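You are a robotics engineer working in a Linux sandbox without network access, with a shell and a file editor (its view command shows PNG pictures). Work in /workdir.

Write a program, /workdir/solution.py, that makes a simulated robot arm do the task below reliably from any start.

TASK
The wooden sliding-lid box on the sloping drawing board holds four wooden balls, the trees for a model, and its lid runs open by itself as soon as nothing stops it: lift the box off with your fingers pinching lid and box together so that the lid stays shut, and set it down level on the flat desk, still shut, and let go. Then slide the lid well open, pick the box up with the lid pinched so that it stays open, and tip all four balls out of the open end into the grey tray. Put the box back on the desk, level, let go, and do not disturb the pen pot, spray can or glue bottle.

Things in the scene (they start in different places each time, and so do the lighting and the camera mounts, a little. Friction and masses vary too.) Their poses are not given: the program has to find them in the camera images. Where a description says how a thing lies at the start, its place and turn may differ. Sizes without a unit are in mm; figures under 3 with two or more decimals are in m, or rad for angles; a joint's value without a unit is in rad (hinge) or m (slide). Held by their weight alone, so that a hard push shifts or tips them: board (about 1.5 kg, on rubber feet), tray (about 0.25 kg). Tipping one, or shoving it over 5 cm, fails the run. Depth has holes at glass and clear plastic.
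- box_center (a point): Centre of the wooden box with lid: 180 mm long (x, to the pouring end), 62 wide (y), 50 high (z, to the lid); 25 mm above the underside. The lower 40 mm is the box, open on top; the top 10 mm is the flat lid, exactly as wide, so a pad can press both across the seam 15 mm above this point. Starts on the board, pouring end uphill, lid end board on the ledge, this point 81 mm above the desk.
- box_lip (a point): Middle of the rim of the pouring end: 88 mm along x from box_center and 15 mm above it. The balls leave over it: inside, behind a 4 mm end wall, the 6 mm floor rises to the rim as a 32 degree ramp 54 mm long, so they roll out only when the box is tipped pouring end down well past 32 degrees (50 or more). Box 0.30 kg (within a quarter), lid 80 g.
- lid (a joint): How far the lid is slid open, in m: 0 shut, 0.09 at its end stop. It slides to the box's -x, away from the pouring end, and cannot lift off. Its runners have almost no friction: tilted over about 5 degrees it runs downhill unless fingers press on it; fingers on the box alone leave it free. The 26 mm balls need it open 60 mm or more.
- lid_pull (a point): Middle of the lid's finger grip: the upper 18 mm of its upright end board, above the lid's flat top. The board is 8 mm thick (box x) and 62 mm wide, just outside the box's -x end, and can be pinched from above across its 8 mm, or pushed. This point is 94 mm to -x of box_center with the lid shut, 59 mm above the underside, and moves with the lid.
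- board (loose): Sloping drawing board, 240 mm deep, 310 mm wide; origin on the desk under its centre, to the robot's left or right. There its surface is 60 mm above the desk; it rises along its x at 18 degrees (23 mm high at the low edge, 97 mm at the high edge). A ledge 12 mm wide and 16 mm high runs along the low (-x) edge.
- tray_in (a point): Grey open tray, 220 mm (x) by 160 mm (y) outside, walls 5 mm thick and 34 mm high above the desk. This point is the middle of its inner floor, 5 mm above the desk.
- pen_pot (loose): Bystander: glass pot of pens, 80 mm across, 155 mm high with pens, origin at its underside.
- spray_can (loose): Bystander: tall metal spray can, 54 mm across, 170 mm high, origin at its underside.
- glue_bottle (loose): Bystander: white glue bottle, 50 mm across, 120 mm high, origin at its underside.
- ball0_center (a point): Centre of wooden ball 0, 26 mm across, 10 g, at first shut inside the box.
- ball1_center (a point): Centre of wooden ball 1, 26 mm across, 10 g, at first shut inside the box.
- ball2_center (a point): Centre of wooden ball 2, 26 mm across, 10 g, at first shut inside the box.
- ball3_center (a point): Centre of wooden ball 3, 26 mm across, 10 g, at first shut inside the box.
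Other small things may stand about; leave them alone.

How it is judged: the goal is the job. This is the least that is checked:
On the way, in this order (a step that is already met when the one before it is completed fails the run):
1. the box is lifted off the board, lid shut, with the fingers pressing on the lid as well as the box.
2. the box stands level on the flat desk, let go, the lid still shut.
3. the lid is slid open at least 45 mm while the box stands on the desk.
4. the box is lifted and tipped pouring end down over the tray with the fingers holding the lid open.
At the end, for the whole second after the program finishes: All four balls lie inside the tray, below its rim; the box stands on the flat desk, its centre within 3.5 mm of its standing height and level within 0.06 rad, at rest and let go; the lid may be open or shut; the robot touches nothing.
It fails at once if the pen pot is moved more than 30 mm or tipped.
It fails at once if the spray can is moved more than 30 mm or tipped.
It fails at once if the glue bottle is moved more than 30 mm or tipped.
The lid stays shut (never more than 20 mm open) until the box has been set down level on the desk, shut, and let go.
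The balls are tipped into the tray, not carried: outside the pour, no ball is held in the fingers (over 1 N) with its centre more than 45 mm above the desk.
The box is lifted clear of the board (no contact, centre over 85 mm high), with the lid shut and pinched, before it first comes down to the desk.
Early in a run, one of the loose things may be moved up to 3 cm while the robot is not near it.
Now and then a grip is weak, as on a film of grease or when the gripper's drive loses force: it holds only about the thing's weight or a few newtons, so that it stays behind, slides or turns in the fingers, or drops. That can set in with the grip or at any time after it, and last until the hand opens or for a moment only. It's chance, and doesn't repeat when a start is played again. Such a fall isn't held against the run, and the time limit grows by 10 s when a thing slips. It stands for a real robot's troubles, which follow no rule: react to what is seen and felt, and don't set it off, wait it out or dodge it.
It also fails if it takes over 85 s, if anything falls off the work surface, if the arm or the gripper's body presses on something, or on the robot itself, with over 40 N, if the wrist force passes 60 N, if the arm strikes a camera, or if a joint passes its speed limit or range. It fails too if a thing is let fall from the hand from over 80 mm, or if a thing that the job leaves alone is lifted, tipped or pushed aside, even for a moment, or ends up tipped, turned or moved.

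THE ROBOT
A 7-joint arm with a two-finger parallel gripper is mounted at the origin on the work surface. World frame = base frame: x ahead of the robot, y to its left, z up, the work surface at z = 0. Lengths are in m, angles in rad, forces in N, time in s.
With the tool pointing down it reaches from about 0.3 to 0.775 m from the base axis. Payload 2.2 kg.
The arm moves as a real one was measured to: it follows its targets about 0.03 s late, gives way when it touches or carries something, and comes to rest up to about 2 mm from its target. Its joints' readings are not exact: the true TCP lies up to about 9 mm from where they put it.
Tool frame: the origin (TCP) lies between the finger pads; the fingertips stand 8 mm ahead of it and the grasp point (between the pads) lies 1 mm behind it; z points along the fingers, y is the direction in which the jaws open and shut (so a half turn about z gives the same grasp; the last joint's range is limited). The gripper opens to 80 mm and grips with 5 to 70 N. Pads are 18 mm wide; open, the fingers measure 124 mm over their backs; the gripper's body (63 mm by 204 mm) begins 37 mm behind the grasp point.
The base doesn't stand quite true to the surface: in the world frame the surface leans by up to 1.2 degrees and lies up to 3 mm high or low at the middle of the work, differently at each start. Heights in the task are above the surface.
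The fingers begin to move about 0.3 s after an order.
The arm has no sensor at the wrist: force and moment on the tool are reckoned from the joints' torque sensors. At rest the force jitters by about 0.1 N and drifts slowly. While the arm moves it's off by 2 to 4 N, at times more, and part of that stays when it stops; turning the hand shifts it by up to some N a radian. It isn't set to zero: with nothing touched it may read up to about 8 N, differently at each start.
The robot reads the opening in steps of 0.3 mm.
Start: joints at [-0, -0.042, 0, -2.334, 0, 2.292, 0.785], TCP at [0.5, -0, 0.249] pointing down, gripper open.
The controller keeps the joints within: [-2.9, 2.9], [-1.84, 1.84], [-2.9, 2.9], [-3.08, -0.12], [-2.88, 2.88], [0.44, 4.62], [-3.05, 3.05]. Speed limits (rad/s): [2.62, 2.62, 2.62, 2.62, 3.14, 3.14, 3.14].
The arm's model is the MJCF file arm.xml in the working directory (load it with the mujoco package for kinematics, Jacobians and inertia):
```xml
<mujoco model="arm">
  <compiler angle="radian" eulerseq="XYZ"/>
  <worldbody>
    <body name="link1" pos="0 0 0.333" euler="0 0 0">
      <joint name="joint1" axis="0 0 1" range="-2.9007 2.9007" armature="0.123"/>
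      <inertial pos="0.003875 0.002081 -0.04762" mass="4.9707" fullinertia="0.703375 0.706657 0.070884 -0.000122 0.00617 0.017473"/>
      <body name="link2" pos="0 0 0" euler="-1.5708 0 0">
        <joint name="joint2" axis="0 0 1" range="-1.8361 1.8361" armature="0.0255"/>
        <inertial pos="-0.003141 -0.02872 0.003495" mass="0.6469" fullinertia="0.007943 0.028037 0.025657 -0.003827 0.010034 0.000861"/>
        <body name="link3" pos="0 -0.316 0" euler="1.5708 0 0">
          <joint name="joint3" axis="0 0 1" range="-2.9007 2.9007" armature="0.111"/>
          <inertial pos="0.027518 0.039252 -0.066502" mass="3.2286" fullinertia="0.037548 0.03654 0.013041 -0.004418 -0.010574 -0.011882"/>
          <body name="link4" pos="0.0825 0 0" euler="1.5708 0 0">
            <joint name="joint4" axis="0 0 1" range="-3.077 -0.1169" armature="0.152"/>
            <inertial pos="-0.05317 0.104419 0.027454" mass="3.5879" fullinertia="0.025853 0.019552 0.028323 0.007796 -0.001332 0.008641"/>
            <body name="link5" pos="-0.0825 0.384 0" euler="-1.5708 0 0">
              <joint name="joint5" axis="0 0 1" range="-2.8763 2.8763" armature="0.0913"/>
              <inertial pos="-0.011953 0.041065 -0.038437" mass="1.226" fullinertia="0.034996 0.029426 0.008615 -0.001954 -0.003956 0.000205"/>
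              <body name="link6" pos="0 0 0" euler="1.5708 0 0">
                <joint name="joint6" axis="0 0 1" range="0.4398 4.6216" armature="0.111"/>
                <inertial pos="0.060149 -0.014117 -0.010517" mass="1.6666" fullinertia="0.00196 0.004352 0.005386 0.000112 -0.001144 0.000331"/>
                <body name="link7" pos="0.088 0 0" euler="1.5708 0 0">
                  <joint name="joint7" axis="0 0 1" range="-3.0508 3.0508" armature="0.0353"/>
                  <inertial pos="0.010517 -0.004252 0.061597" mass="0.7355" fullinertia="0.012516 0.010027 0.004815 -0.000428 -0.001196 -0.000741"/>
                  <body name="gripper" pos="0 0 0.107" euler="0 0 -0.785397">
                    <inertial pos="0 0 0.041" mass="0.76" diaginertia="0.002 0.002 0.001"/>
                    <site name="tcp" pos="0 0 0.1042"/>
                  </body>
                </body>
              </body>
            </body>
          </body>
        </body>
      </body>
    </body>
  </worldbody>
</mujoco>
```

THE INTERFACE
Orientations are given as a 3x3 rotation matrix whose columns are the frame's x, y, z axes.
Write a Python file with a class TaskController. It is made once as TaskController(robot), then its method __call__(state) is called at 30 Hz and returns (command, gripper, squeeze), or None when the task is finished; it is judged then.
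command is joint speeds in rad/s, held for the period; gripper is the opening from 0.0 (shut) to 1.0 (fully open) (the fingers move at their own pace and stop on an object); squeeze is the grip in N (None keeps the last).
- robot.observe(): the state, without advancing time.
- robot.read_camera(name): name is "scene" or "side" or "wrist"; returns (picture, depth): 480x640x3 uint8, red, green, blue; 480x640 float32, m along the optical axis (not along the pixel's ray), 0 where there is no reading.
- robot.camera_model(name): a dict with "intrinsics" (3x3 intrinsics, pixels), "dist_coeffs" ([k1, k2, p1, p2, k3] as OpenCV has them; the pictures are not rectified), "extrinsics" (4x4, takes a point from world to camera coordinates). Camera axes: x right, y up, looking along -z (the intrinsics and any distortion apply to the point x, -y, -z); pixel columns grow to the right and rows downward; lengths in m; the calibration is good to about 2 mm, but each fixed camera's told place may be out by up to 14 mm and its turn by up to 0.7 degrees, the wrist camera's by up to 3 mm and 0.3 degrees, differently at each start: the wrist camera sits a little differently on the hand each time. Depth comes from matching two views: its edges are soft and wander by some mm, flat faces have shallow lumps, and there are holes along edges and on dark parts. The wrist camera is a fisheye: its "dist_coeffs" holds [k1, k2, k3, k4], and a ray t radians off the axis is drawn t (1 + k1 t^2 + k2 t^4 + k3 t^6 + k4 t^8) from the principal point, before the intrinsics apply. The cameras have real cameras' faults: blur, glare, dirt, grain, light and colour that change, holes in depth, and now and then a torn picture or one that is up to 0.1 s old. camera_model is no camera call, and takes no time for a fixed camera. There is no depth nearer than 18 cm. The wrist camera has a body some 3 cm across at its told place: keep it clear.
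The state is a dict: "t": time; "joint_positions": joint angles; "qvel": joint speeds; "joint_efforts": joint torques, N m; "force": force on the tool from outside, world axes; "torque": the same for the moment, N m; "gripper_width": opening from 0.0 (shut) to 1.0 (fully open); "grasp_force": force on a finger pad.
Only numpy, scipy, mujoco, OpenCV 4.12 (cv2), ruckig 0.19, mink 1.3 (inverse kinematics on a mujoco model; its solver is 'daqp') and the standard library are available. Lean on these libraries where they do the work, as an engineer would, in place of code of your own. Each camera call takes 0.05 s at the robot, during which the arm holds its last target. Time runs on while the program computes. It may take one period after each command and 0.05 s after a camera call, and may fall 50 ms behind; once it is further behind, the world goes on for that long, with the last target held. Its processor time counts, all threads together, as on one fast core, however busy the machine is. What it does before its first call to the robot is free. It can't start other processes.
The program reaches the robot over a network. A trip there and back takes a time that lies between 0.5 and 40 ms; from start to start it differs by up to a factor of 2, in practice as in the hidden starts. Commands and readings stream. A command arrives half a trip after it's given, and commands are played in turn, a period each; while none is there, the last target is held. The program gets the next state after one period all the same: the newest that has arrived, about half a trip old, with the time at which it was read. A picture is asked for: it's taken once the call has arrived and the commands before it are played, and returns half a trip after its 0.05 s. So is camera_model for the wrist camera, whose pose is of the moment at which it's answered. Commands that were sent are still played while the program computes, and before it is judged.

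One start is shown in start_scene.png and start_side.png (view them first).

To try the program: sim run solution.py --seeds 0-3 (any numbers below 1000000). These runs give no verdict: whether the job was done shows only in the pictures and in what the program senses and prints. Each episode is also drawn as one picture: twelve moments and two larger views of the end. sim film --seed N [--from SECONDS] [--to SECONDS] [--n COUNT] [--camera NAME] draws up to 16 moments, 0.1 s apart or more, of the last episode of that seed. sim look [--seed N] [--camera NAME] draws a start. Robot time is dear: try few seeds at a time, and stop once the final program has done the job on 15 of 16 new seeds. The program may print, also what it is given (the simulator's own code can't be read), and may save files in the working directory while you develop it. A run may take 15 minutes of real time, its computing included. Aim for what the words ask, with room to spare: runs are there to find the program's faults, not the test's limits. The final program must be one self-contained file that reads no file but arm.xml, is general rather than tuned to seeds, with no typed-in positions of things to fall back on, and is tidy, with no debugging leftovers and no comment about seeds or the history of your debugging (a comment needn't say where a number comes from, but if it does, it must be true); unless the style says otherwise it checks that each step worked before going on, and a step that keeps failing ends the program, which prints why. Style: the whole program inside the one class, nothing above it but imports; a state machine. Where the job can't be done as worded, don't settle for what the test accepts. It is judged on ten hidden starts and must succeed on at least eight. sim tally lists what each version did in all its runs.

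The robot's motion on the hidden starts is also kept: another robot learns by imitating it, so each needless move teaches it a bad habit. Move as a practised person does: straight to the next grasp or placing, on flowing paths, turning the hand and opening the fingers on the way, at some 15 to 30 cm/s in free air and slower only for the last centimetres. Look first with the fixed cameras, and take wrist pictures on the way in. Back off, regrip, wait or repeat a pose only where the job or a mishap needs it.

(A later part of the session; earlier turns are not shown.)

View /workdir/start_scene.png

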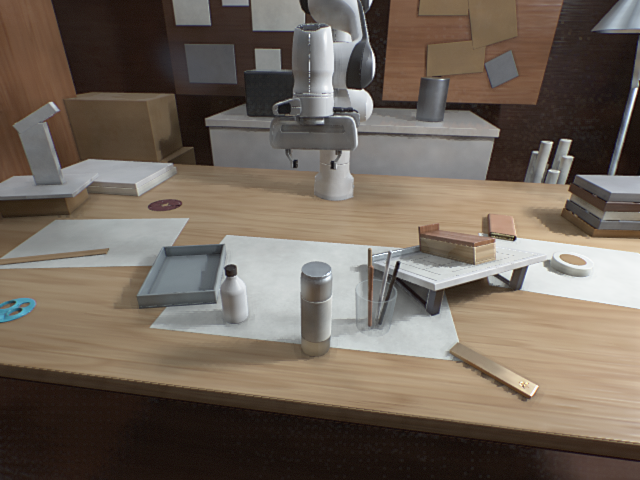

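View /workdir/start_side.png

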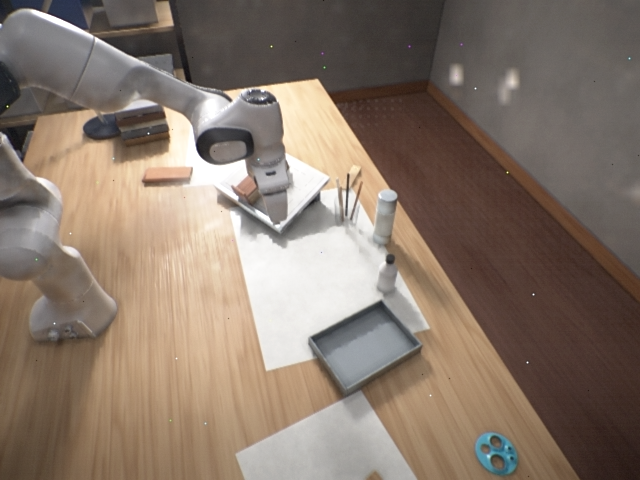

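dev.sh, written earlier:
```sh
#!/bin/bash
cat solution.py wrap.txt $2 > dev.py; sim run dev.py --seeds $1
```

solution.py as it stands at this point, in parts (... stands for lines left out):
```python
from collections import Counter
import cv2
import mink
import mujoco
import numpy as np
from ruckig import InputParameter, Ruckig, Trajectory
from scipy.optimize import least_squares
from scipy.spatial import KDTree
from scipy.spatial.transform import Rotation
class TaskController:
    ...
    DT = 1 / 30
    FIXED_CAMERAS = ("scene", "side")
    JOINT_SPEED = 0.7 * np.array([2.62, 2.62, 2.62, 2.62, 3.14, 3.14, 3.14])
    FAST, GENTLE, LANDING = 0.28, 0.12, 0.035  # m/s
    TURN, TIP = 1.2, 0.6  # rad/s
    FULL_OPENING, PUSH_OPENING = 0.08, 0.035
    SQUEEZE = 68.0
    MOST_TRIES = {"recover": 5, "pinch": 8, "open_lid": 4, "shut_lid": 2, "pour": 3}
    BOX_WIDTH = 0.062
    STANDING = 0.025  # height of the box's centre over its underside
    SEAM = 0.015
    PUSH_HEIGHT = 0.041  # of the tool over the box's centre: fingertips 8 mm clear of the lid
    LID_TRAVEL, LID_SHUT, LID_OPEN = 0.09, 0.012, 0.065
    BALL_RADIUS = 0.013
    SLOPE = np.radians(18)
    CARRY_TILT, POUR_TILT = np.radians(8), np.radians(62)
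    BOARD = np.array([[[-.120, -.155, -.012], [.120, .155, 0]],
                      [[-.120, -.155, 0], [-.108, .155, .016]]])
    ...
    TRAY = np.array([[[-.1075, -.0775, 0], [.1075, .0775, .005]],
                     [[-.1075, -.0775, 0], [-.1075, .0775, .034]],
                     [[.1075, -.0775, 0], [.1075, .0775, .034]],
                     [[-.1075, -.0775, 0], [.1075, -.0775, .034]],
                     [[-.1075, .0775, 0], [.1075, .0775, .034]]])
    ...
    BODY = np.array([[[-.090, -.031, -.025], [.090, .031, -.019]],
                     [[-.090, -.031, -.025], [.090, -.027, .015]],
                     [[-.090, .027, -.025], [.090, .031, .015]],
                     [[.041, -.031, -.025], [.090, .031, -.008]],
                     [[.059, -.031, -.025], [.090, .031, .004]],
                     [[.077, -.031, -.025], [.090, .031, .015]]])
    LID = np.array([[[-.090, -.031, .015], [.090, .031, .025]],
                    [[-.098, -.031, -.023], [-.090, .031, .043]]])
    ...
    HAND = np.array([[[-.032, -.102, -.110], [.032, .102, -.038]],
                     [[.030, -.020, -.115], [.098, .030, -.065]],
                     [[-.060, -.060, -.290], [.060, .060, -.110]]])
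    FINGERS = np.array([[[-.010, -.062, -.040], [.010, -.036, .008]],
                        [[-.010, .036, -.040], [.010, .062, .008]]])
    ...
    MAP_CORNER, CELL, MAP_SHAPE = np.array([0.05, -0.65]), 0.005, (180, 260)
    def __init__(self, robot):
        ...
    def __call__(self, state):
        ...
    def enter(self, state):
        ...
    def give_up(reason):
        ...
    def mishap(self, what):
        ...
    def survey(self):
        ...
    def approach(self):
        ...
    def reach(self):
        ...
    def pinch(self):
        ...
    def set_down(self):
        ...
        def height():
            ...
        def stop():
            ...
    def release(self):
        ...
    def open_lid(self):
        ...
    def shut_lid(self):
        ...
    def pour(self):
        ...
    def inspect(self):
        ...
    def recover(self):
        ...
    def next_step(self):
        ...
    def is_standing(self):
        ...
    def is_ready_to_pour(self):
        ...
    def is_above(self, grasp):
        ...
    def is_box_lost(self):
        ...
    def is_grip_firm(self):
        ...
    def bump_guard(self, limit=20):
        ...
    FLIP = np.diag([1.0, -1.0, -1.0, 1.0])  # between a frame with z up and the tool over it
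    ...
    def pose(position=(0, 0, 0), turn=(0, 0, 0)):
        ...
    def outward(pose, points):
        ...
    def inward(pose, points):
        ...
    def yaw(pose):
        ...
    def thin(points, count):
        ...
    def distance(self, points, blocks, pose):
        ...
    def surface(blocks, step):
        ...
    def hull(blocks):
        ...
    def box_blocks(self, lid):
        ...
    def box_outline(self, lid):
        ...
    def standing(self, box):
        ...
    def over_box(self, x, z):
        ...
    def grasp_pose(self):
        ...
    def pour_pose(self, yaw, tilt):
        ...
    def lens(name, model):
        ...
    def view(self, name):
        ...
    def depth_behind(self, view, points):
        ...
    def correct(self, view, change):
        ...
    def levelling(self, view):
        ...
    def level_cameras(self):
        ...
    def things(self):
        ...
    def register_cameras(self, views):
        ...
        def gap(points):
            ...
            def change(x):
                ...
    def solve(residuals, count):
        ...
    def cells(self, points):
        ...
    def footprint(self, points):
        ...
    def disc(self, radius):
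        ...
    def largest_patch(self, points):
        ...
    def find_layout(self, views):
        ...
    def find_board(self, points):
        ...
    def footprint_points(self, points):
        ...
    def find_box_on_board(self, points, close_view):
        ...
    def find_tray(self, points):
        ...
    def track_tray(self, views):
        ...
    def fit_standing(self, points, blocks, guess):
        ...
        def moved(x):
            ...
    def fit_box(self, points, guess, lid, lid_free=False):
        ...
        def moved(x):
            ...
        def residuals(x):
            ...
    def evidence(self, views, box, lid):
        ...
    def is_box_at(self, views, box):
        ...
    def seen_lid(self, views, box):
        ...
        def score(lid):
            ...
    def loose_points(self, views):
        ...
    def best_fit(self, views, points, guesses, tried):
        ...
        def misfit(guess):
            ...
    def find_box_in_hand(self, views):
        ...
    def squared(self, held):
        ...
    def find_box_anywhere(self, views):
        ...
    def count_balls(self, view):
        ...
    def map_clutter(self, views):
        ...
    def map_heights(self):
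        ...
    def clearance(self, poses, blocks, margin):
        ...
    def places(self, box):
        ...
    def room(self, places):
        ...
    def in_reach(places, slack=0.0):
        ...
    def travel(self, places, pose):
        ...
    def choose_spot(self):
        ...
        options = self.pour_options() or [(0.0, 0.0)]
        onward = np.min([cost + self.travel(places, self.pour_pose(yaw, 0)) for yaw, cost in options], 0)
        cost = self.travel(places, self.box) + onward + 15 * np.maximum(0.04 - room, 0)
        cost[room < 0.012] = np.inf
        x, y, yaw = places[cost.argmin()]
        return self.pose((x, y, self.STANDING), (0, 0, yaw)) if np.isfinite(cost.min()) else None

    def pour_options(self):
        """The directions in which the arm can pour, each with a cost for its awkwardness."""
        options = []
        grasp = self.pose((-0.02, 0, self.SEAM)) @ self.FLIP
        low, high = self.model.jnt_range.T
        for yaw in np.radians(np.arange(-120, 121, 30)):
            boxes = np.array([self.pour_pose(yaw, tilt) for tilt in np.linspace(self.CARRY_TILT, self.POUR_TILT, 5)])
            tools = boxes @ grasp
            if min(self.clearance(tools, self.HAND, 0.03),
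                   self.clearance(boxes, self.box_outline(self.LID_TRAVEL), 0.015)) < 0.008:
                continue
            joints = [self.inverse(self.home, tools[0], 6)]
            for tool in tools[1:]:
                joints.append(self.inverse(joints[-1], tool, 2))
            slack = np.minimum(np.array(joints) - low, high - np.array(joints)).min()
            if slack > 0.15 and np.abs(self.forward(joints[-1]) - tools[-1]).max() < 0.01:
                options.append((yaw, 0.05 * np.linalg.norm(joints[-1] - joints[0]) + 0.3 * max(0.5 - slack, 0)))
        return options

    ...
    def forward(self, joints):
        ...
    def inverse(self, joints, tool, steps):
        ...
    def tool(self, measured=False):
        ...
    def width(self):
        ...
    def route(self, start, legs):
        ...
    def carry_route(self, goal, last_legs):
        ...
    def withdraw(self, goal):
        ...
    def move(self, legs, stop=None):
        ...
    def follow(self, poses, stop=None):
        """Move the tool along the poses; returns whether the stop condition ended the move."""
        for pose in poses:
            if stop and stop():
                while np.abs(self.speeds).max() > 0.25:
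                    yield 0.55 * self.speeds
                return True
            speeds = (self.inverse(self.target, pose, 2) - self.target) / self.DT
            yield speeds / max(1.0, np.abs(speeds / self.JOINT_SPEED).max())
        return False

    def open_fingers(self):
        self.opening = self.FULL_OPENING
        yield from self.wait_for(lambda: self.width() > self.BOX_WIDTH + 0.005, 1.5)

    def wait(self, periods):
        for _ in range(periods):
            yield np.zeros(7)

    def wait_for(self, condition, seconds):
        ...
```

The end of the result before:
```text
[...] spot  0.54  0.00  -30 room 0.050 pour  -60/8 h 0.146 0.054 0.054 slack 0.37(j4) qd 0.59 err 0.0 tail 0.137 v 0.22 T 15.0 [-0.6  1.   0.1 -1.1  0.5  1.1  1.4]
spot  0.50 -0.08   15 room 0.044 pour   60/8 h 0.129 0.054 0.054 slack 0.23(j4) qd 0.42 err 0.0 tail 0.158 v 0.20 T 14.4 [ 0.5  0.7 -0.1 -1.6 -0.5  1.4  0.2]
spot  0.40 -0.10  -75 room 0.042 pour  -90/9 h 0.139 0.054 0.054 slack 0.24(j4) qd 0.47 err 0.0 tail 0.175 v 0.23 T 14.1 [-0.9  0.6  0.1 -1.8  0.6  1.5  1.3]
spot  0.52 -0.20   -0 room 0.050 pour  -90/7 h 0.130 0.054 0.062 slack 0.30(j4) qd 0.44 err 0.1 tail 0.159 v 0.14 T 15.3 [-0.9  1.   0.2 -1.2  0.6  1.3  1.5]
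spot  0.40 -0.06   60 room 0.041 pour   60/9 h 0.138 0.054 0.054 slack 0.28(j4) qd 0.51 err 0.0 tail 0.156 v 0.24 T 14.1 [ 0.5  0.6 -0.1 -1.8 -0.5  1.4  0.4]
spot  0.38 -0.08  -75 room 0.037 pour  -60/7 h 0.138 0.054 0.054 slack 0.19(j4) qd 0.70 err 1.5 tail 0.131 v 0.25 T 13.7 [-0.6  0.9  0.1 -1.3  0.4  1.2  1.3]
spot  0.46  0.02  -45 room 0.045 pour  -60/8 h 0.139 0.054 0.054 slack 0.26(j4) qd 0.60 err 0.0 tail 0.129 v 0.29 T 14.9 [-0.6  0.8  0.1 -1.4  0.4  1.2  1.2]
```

```bash
cd /workdir; cat > e2.py <<'E'
exec(open('ed.py').read())
between('''        """Move the tool along the poses; returns''',"    def open_fingers",'''        """Move the tool along the poses; returns whether the stop condition ended the move.

        A step that would be too fast for a joint is spread over more than one period.
        """
        joints, ahead = self.target, 0.0
        for pose in poses:
            step = self.inverse(joints, pose, 2) - joints
            periods = max(1.0, np.abs(step / self.JOINT_SPEED).max() / self.DT)
            joints, ahead = joints + step, ahead + periods
            while ahead >= 1:
                if stop and stop():
                    while np.abs(self.speeds).max() > 0.25:
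                        yield 0.55 * self.speeds
                    return True
                ahead -= 1
                yield (joints - step * ahead / periods - self.target) / self.DT
        return False

''')
rep('''    def pour_options(self):
        """The directions in which the arm can pour, each with a cost for its awkwardness."""
''','''    def pour_options(self):
        """The directions in which the arm can pour, each with a cost; tight ones only if need be."""
        return self.clear_pours(0.03) or self.clear_pours(0.005)

    def clear_pours(self, margin):
''')
rep('''self.clearance(tools, self.HAND, 0.03),
                   self.clearance(boxes, self.box_outline(self.LID_TRAVEL), 0.015))''','''self.clearance(tools, self.HAND, margin),
                   self.clearance(boxes, self.box_outline(self.LID_TRAVEL), margin / 2))''')
open('solution.py','w').write(s)
E
python e2.py
mk(){ cat > inj_$1.txt <<E

# test harness only: state, its nth entry, seconds into it, duration, kind
CASE=$2
def INJECT(s,name,st,out):
    nm,nth,at,dur,kind=CASE
    if not hasattr(s,'t0') and name==nm and s.count[nm]==nth and st['t']-s.t_in>at: s.t0=st['t']; print('   INJECT',st['t'])
    if hasattr(s,'t0') and not hasattr(s,'over'):
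        if st['t']-s.t0>dur or out[1]>0.5: s.over=1
        else: return (out[0],0.815,5.0) if kind=='drop' else (out[0],0.0,5.0)
    return out
_call=Base.__call__
def _fake(s,st):
    if hasattr(s,'t0') and st['t']-s.t0<CASE[3]+0.4 and st['gripper_width']>0.72 and s.opening==0: st=dict(st,grasp_force=68.0,gripper_width=0.765)
    return _call(s,st)
Base.__call__=_fake
E
}
mk A "('set_down',1,0.0,0.3,'drop')"; mk B "('set_down',1,1.2,0.3,'drop')"; mk C "('pour',1,0.7,0.3,'drop')"; mk D "('pour',1,2.0,0.3,'drop')"; mk E "('pour',1,0.3,9,'weak')"; mk F "('set_down',2,0.5,0.3,'drop')"; mk G "('set_down',1,0.45,0.3,'drop')"
for p in A:14 B:15 C:16 D:17; do ./dev.sh ${p#*:} inj_${p%:*}.txt | grep -v 'printed\|^1 run'; done
```

```text
seed 14: ran (27.01 s, 0.64 s of it while the program computed)
  peaks (forces smoothed over 0.04 s; joint_speed as a share of its limit): {'wrist_N': 9.92, 'joint_speed': 0.43}
    0.00 approach [ 0.46  -0.299  0.081] [-15. -18.  -0.] 0.000 w80.1 f0  [0.634 0.294]
    2.04 reach [ 0.461 -0.292  0.078] [-15. -18.   1.] 0.000 w80.1 f0  
    3.42 pinch [ 0.461 -0.292  0.078] [-15. -18.   1.] 0.000 w80.1 f0  
    3.97 set_down [ 0.461 -0.292  0.078] [-15. -18.   1.] 0.000 w61.2 f51  
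       INJECT 4.0
    4.9 s: the box slipped out of the fingers.
    4.90 recover [ 0.479 -0.199  0.118] [-14. -13.   1.] 0.000 w44.7 f0  
        fit [ 0.452 -0.296  0.084] [ -2. -13. -14.] 0.002 0.07
    7.10 reach [ 0.452 -0.294  0.083] [-15. -13.   0.] 0.002 w80.1 f0  
    9.18 pinch [ 0.452 -0.294  0.083] [-15. -13.   0.] 0.002 w80.1 f0  
    9.75 set_down [ 0.452 -0.294  0.083] [-15. -13.   0.] 0.002 w61.2 f68  
    12.55 release [0.519 0.04  0.025] [-15.   0.   0.] 0.002 w61.2 f68 h 1.1 
    12.98 open_lid [0.519 0.04  0.025] [-15.   0.   0.] 0.002 w68.9 f0  
    16.05 pinch [0.519 0.04  0.025] [-15.   0.   0.] 0.090 w80.1 f0  
    16.62 pour [0.519 0.04  0.025] [-15.   0.   0.] 0.090 w61.2 f68  [0.655 0.289]
    20.38 set_down [0.62  0.349 0.133] [-59.  62.   0.] 0.090 w61.2 f68  
    23.15 release [0.517 0.04  0.025] [-15.   0.   0.] 0.090 w61.2 f68 h -0.0 
    23.58 inspect [0.517 0.04  0.025] [-15.   0.   0.] 0.090 w68.9 f0  
    Done: four balls lie in the tray and the box stands on the desk.
    25.48 None [0.517 0.04  0.025] [-15.   0.   0.] 0.090 w80.1 f0  
    key 0.0689
seed 14 drawn, picture: /workdir/pics/film_27_14.png
seed 15: ran (9.71 s, 0.38 s of it while the program computed)
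  peaks (forces smoothed over 0.04 s; joint_speed as a share of its limit): {'wrist_N': 5.71, 'joint_speed': 0.29}
    0.00 approach [0.526 0.301 0.08 ] [  4. -18.  -0.] 0.000 w80.1 f0  [ 0.445 -0.26 ]
    1.99 reach [0.524 0.3   0.08 ] [  4. -18.  -0.] 0.000 w80.1 f0  
    3.27 pinch [0.524 0.3   0.08 ] [  4. -18.  -0.] 0.000 w80.1 f0  
    3.83 set_down [0.524 0.3   0.08 ] [  4. -18.  -0.] 0.000 w61.2 f68  
       INJECT 5.025
    5.9 s: the box slipped out of the fingers.
    5.86 recover [ 0.461 -0.023  0.136] [-43.  -1.   0.] 0.000 w51.4 f0  
        fit [0.44  0.007 0.029] [ 88. -26. -25.] 0.0 0.06
    Giving up: the box has fallen over.
    7.96 None [0.442 0.007 0.029] [-32.  -0.  90.] 0.001 w80.1 f0  
    key 0.0432
seed 15 drawn, picture: /workdir/pics/film_28_15.png
seed 16: ran (26.89 s, 0.58 s of it while the program computed)
  peaks (forces smoothed over 0.04 s; joint_speed as a share of its limit): {'wrist_N': 13.98, 'joint_speed': 0.73}
    0.00 approach [ 0.422 -0.292  0.081] [  0. -18.   0.] 0.000 w80.1 f0  [0.576 0.143]
    2.11 reach [ 0.423 -0.287  0.076] [  2. -18.   0.] 0.000 w80.1 f0  
    3.42 pinch [ 0.423 -0.287  0.076] [  2. -18.   0.] 0.000 w80.1 f0  
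    3.98 set_down [ 0.423 -0.287  0.076] [  2. -18.   0.] 0.000 w61.2 f68  
    7.04 release [0.359 0.08  0.025] [-60.   0.   0.] 0.000 w61.2 f68 h -1.0 
    7.47 open_lid [0.359 0.08  0.025] [-60.   0.   0.] 0.000 w68.9 f0  
    10.53 pinch [0.359 0.08  0.025] [-60.   0.   0.] 0.090 w80.1 f0  
    11.09 pour [0.359 0.08  0.025] [-60.   0.   0.] 0.090 w61.2 f68  [0.57  0.126]
       INJECT 11.7917
    12.7 s: the box slipped out of the fingers.
    12.72 recover [0.46  0.189 0.102] [-30.  15.   0.] 0.090 w40.5 f0  
        fit [0.393 0.161 0.047] [  8. -11. -46.] 0.069 0.09
    15.22 reach [0.395 0.159 0.047] [-47.  -7.  11.] 0.070 w80.1 f0  
    17.35 pinch [0.395 0.159 0.047] [-47.  -7.  11.] 0.070 w80.1 f0  
    17.91 pour [0.395 0.159 0.047] [-47.  -7.  11.] 0.070 w61.2 f68  [0.571 0.126]
    20.68 set_down [0.511 0.161 0.134] [-29.  62.   1.] 0.070 w61.2 f68  
    23.30 release [0.358 0.079 0.025] [-60.   0.   0.] 0.070 w61.2 f68 h -0.2 
    23.73 inspect [0.358 0.079 0.025] [-60.   0.   0.] 0.070 w68.9 f0  
    Done: four balls lie in the tray and the box stands on the desk.
    25.39 None [0.358 0.079 0.025] [-60.   0.   0.] 0.070 w80.1 f0  
    key 0.0660
seed 16 drawn, picture: /workdir/pics/film_29_16.png
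seed 17: stopped at 51.55 s: the program stopped with an error, or used up its computing time (51.55 s, 1.35 s of it while the program computed)
  peaks (forces smoothed over 0.04 s; joint_speed as a share of its limit): {'wrist_N': 11.52, 'joint_speed': 0.74}
    Exception ignored in: <_io.BufferedWriter name='/workdir/d/run_0.0502.pkl'>
    Traceback (most recent call last):
      File "/workdir/dev.py", line 1044, in __call__
        pickle.dump(dict(log=s.log,snap=s.snap,models=[e for e in s.ev if e[0]=='model'],base=s.base),open(f'/workdir/d/run_{k}.pkl','wb'))
    OSError: [Errno 27] File too large
    Traceback (most recent call last):
      File "/workdir/dev.py", line 1044, in __call__
        pickle.dump(dict(log=s.log,snap=s.snap,models=[e for e in s.ev if e[0]=='model'],base=s.base),open(f'/workdir/d/run_{k}.pkl','wb'))
        ~~~~~~~~~~~^^^^^^^^^^^^^^^^^^^^^^^^^^^^^^^^^^^^^^^^^^^^^^^^^^^^^^^^^^^^^^^^^^^^^^^^^^^^^^^^^^^^^^^^^^^^^^^^^^^^^^^^^^^^^^^^^^^^^^^^
    OSError: [Errno 27] File too large
    0.00 approach [0.449 0.306 0.081] [-14. -18.  -0.] 0.000 w80.1 f0  [ 0.468 -0.355]
    2.21 reach [0.449 0.301 0.082] [-13. -18.  -0.] 0.000 w80.1 f0  
    3.53 pinch [0.449 0.301 0.082] [-13. -18.  -0.] 0.000 w80.1 f0  
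    4.09 set_down [0.449 0.301 0.082] [-13. -18.  -0.] 0.000 w61.2 f68  
    7.46 release [ 0.44  -0.1    0.025] [-60.   0.   0.] 0.000 w61.2 f68 h -1.2 
    7.88 open_lid [ 0.44  -0.1    0.025] [-60.   0.   0.] 0.000 w68.3 f0  
    10.98 pinch [ 0.44  -0.1    0.025] [-60.   0.   0.] 0.090 w80.1 f0  
    11.54 pour [ 0.44  -0.1    0.025] [-60.   0.   0.] 0.090 w61.2 f68  [ 0.468 -0.372]
       INJECT 13.575
    14.4 s: the box slipped out of the fingers.
    14.44 recover [ 0.433 -0.312  0.133] [-60.  62.   0.] 0.090 w44.7 f0  
        fit [ 0.396 -0.239  0.043] [-11. -10. -79.] 0.0 0.08
    17.53 reach [ 0.396 -0.241  0.043] [-79. -13.  -2.] 0.000 w80.1 f0  
    19.55 pinch [ 0.396 -0.241  0.043] [-79. -13.  -2.] 0.000 w80.1 f0  
    20.11 set_down [ 0.396 -0.241  0.043] [-79. -13.  -2.] 0.000 w61.2 f68  
    22.27 release [ 0.439 -0.1    0.025] [-60.   0.   0.] 0.000 w61.2 f68 h -1.7 
    22.70 open_lid [ 0.439 -0.1    0.025] [-60.   0.   0.] 0.000 w68.3 f0  
    25.80 pinch [ 0.439 -0.1    0.025] [-60.   0.   0.] 0.090 w80.1 f0  
    26.36 pour [ 0.439 -0.1    0.025] [-60.   0.   0.] 0.090 w61.2 f68  [ 0.469 -0.373]
    29.39 set_down [ 0.435 -0.313  0.134] [-59.  62.   0.] 0.090 w61.2 f68  
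    31.92 release [ 0.438 -0.099  0.025] [-60.   0.   0.] 0.090 w61.2 f68 h -0.0 
    32.34 inspect [ 0.438 -0.099  0.025] [-60.   0.   0.] 0.090 w68.3 f0  
    34.4 s: only 3 balls are in the tray.
    34.39 recover [ 0.438 -0.099  0.025] [-60.   0.   0.] 0.090 w80.1 f0  
        fit [ 0.434 -0.097  0.023] [  3.   3. -59.] 0.087 0.24
    36.36 reach [ 0.432 -0.097  0.022] [-59.   4.   1.] 0.086 w80.1 f0  
    38.35 pinch [ 0.432 -0.097  0.022] [-59.   4.   1.] 0.086 w80.1 f0  
    38.91 pour [ 0.432 -0.097  0.022] [-59.   4.   1.] 0.086 w61.2 f68  [ 0.469 -0.373]
    41.94 set_down [ 0.434 -0.313  0.133] [-59.  62.   0.] 0.086 w61.2 f68  
    44.53 release [ 0.438 -0.1    0.025] [-60.   0.   0.] 0.086 w61.2 f68 h -0.2 
    44.96 inspect [ 0.438 -0.1    0.025] [-60.   0.   0.] 0.086 w68.3 f0  
    47.0 s: only 3 balls are in the tray.
    47.01 recover [ 0.438 -0.1    0.025] [-60.   0.   0.] 0.086 w80.1 f0  
        fit [ 0.439 -0.103  0.023] [  1.   4. -61.] 0.089 0.19
    48.98 reach [ 0.437 -0.1    0.022] [-62.   4.  -1.] 0.086 w80.1 f0  
    50.98 pinch [ 0.437 -0.1    0.022] [-62.   4.  -1.] 0.086 w80.1 f0  
    Giving up: the step 'pour' keeps failing.
    51.54 None [ 0.437 -0.1    0.022] [-62.   4.  -1.] 0.086 w61.2 f68  
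    key 0.0502
seed 17 drawn, picture: /workdir/pics/film_30_17.png
```

```bash
cd /workdir; sim film --seed 17 --from 13.3 --to 15.0 --n 12 --camera side; sim film --seed 15 --from 5.1 --to 6.3 --n 12
```

View /workdir/pics/film_30_17.png

```text
picture: /workdir/pics/part_0_17.png
picture: /workdir/pics/part_1_15.png
```

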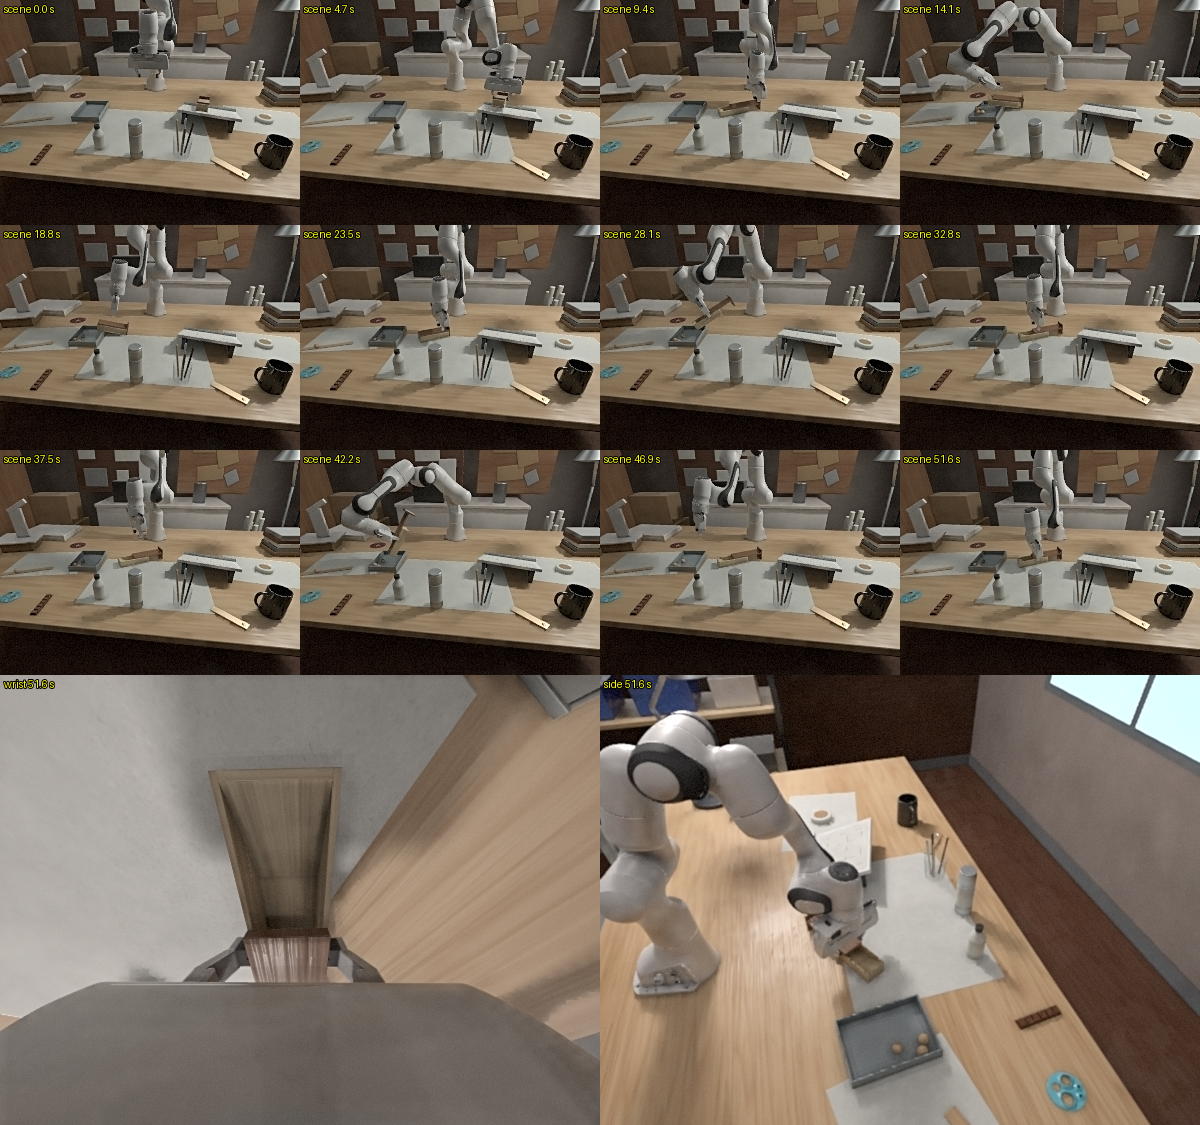

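View /workdir/pics/part_0_17.png

View /workdir/pics/part_1_15.png

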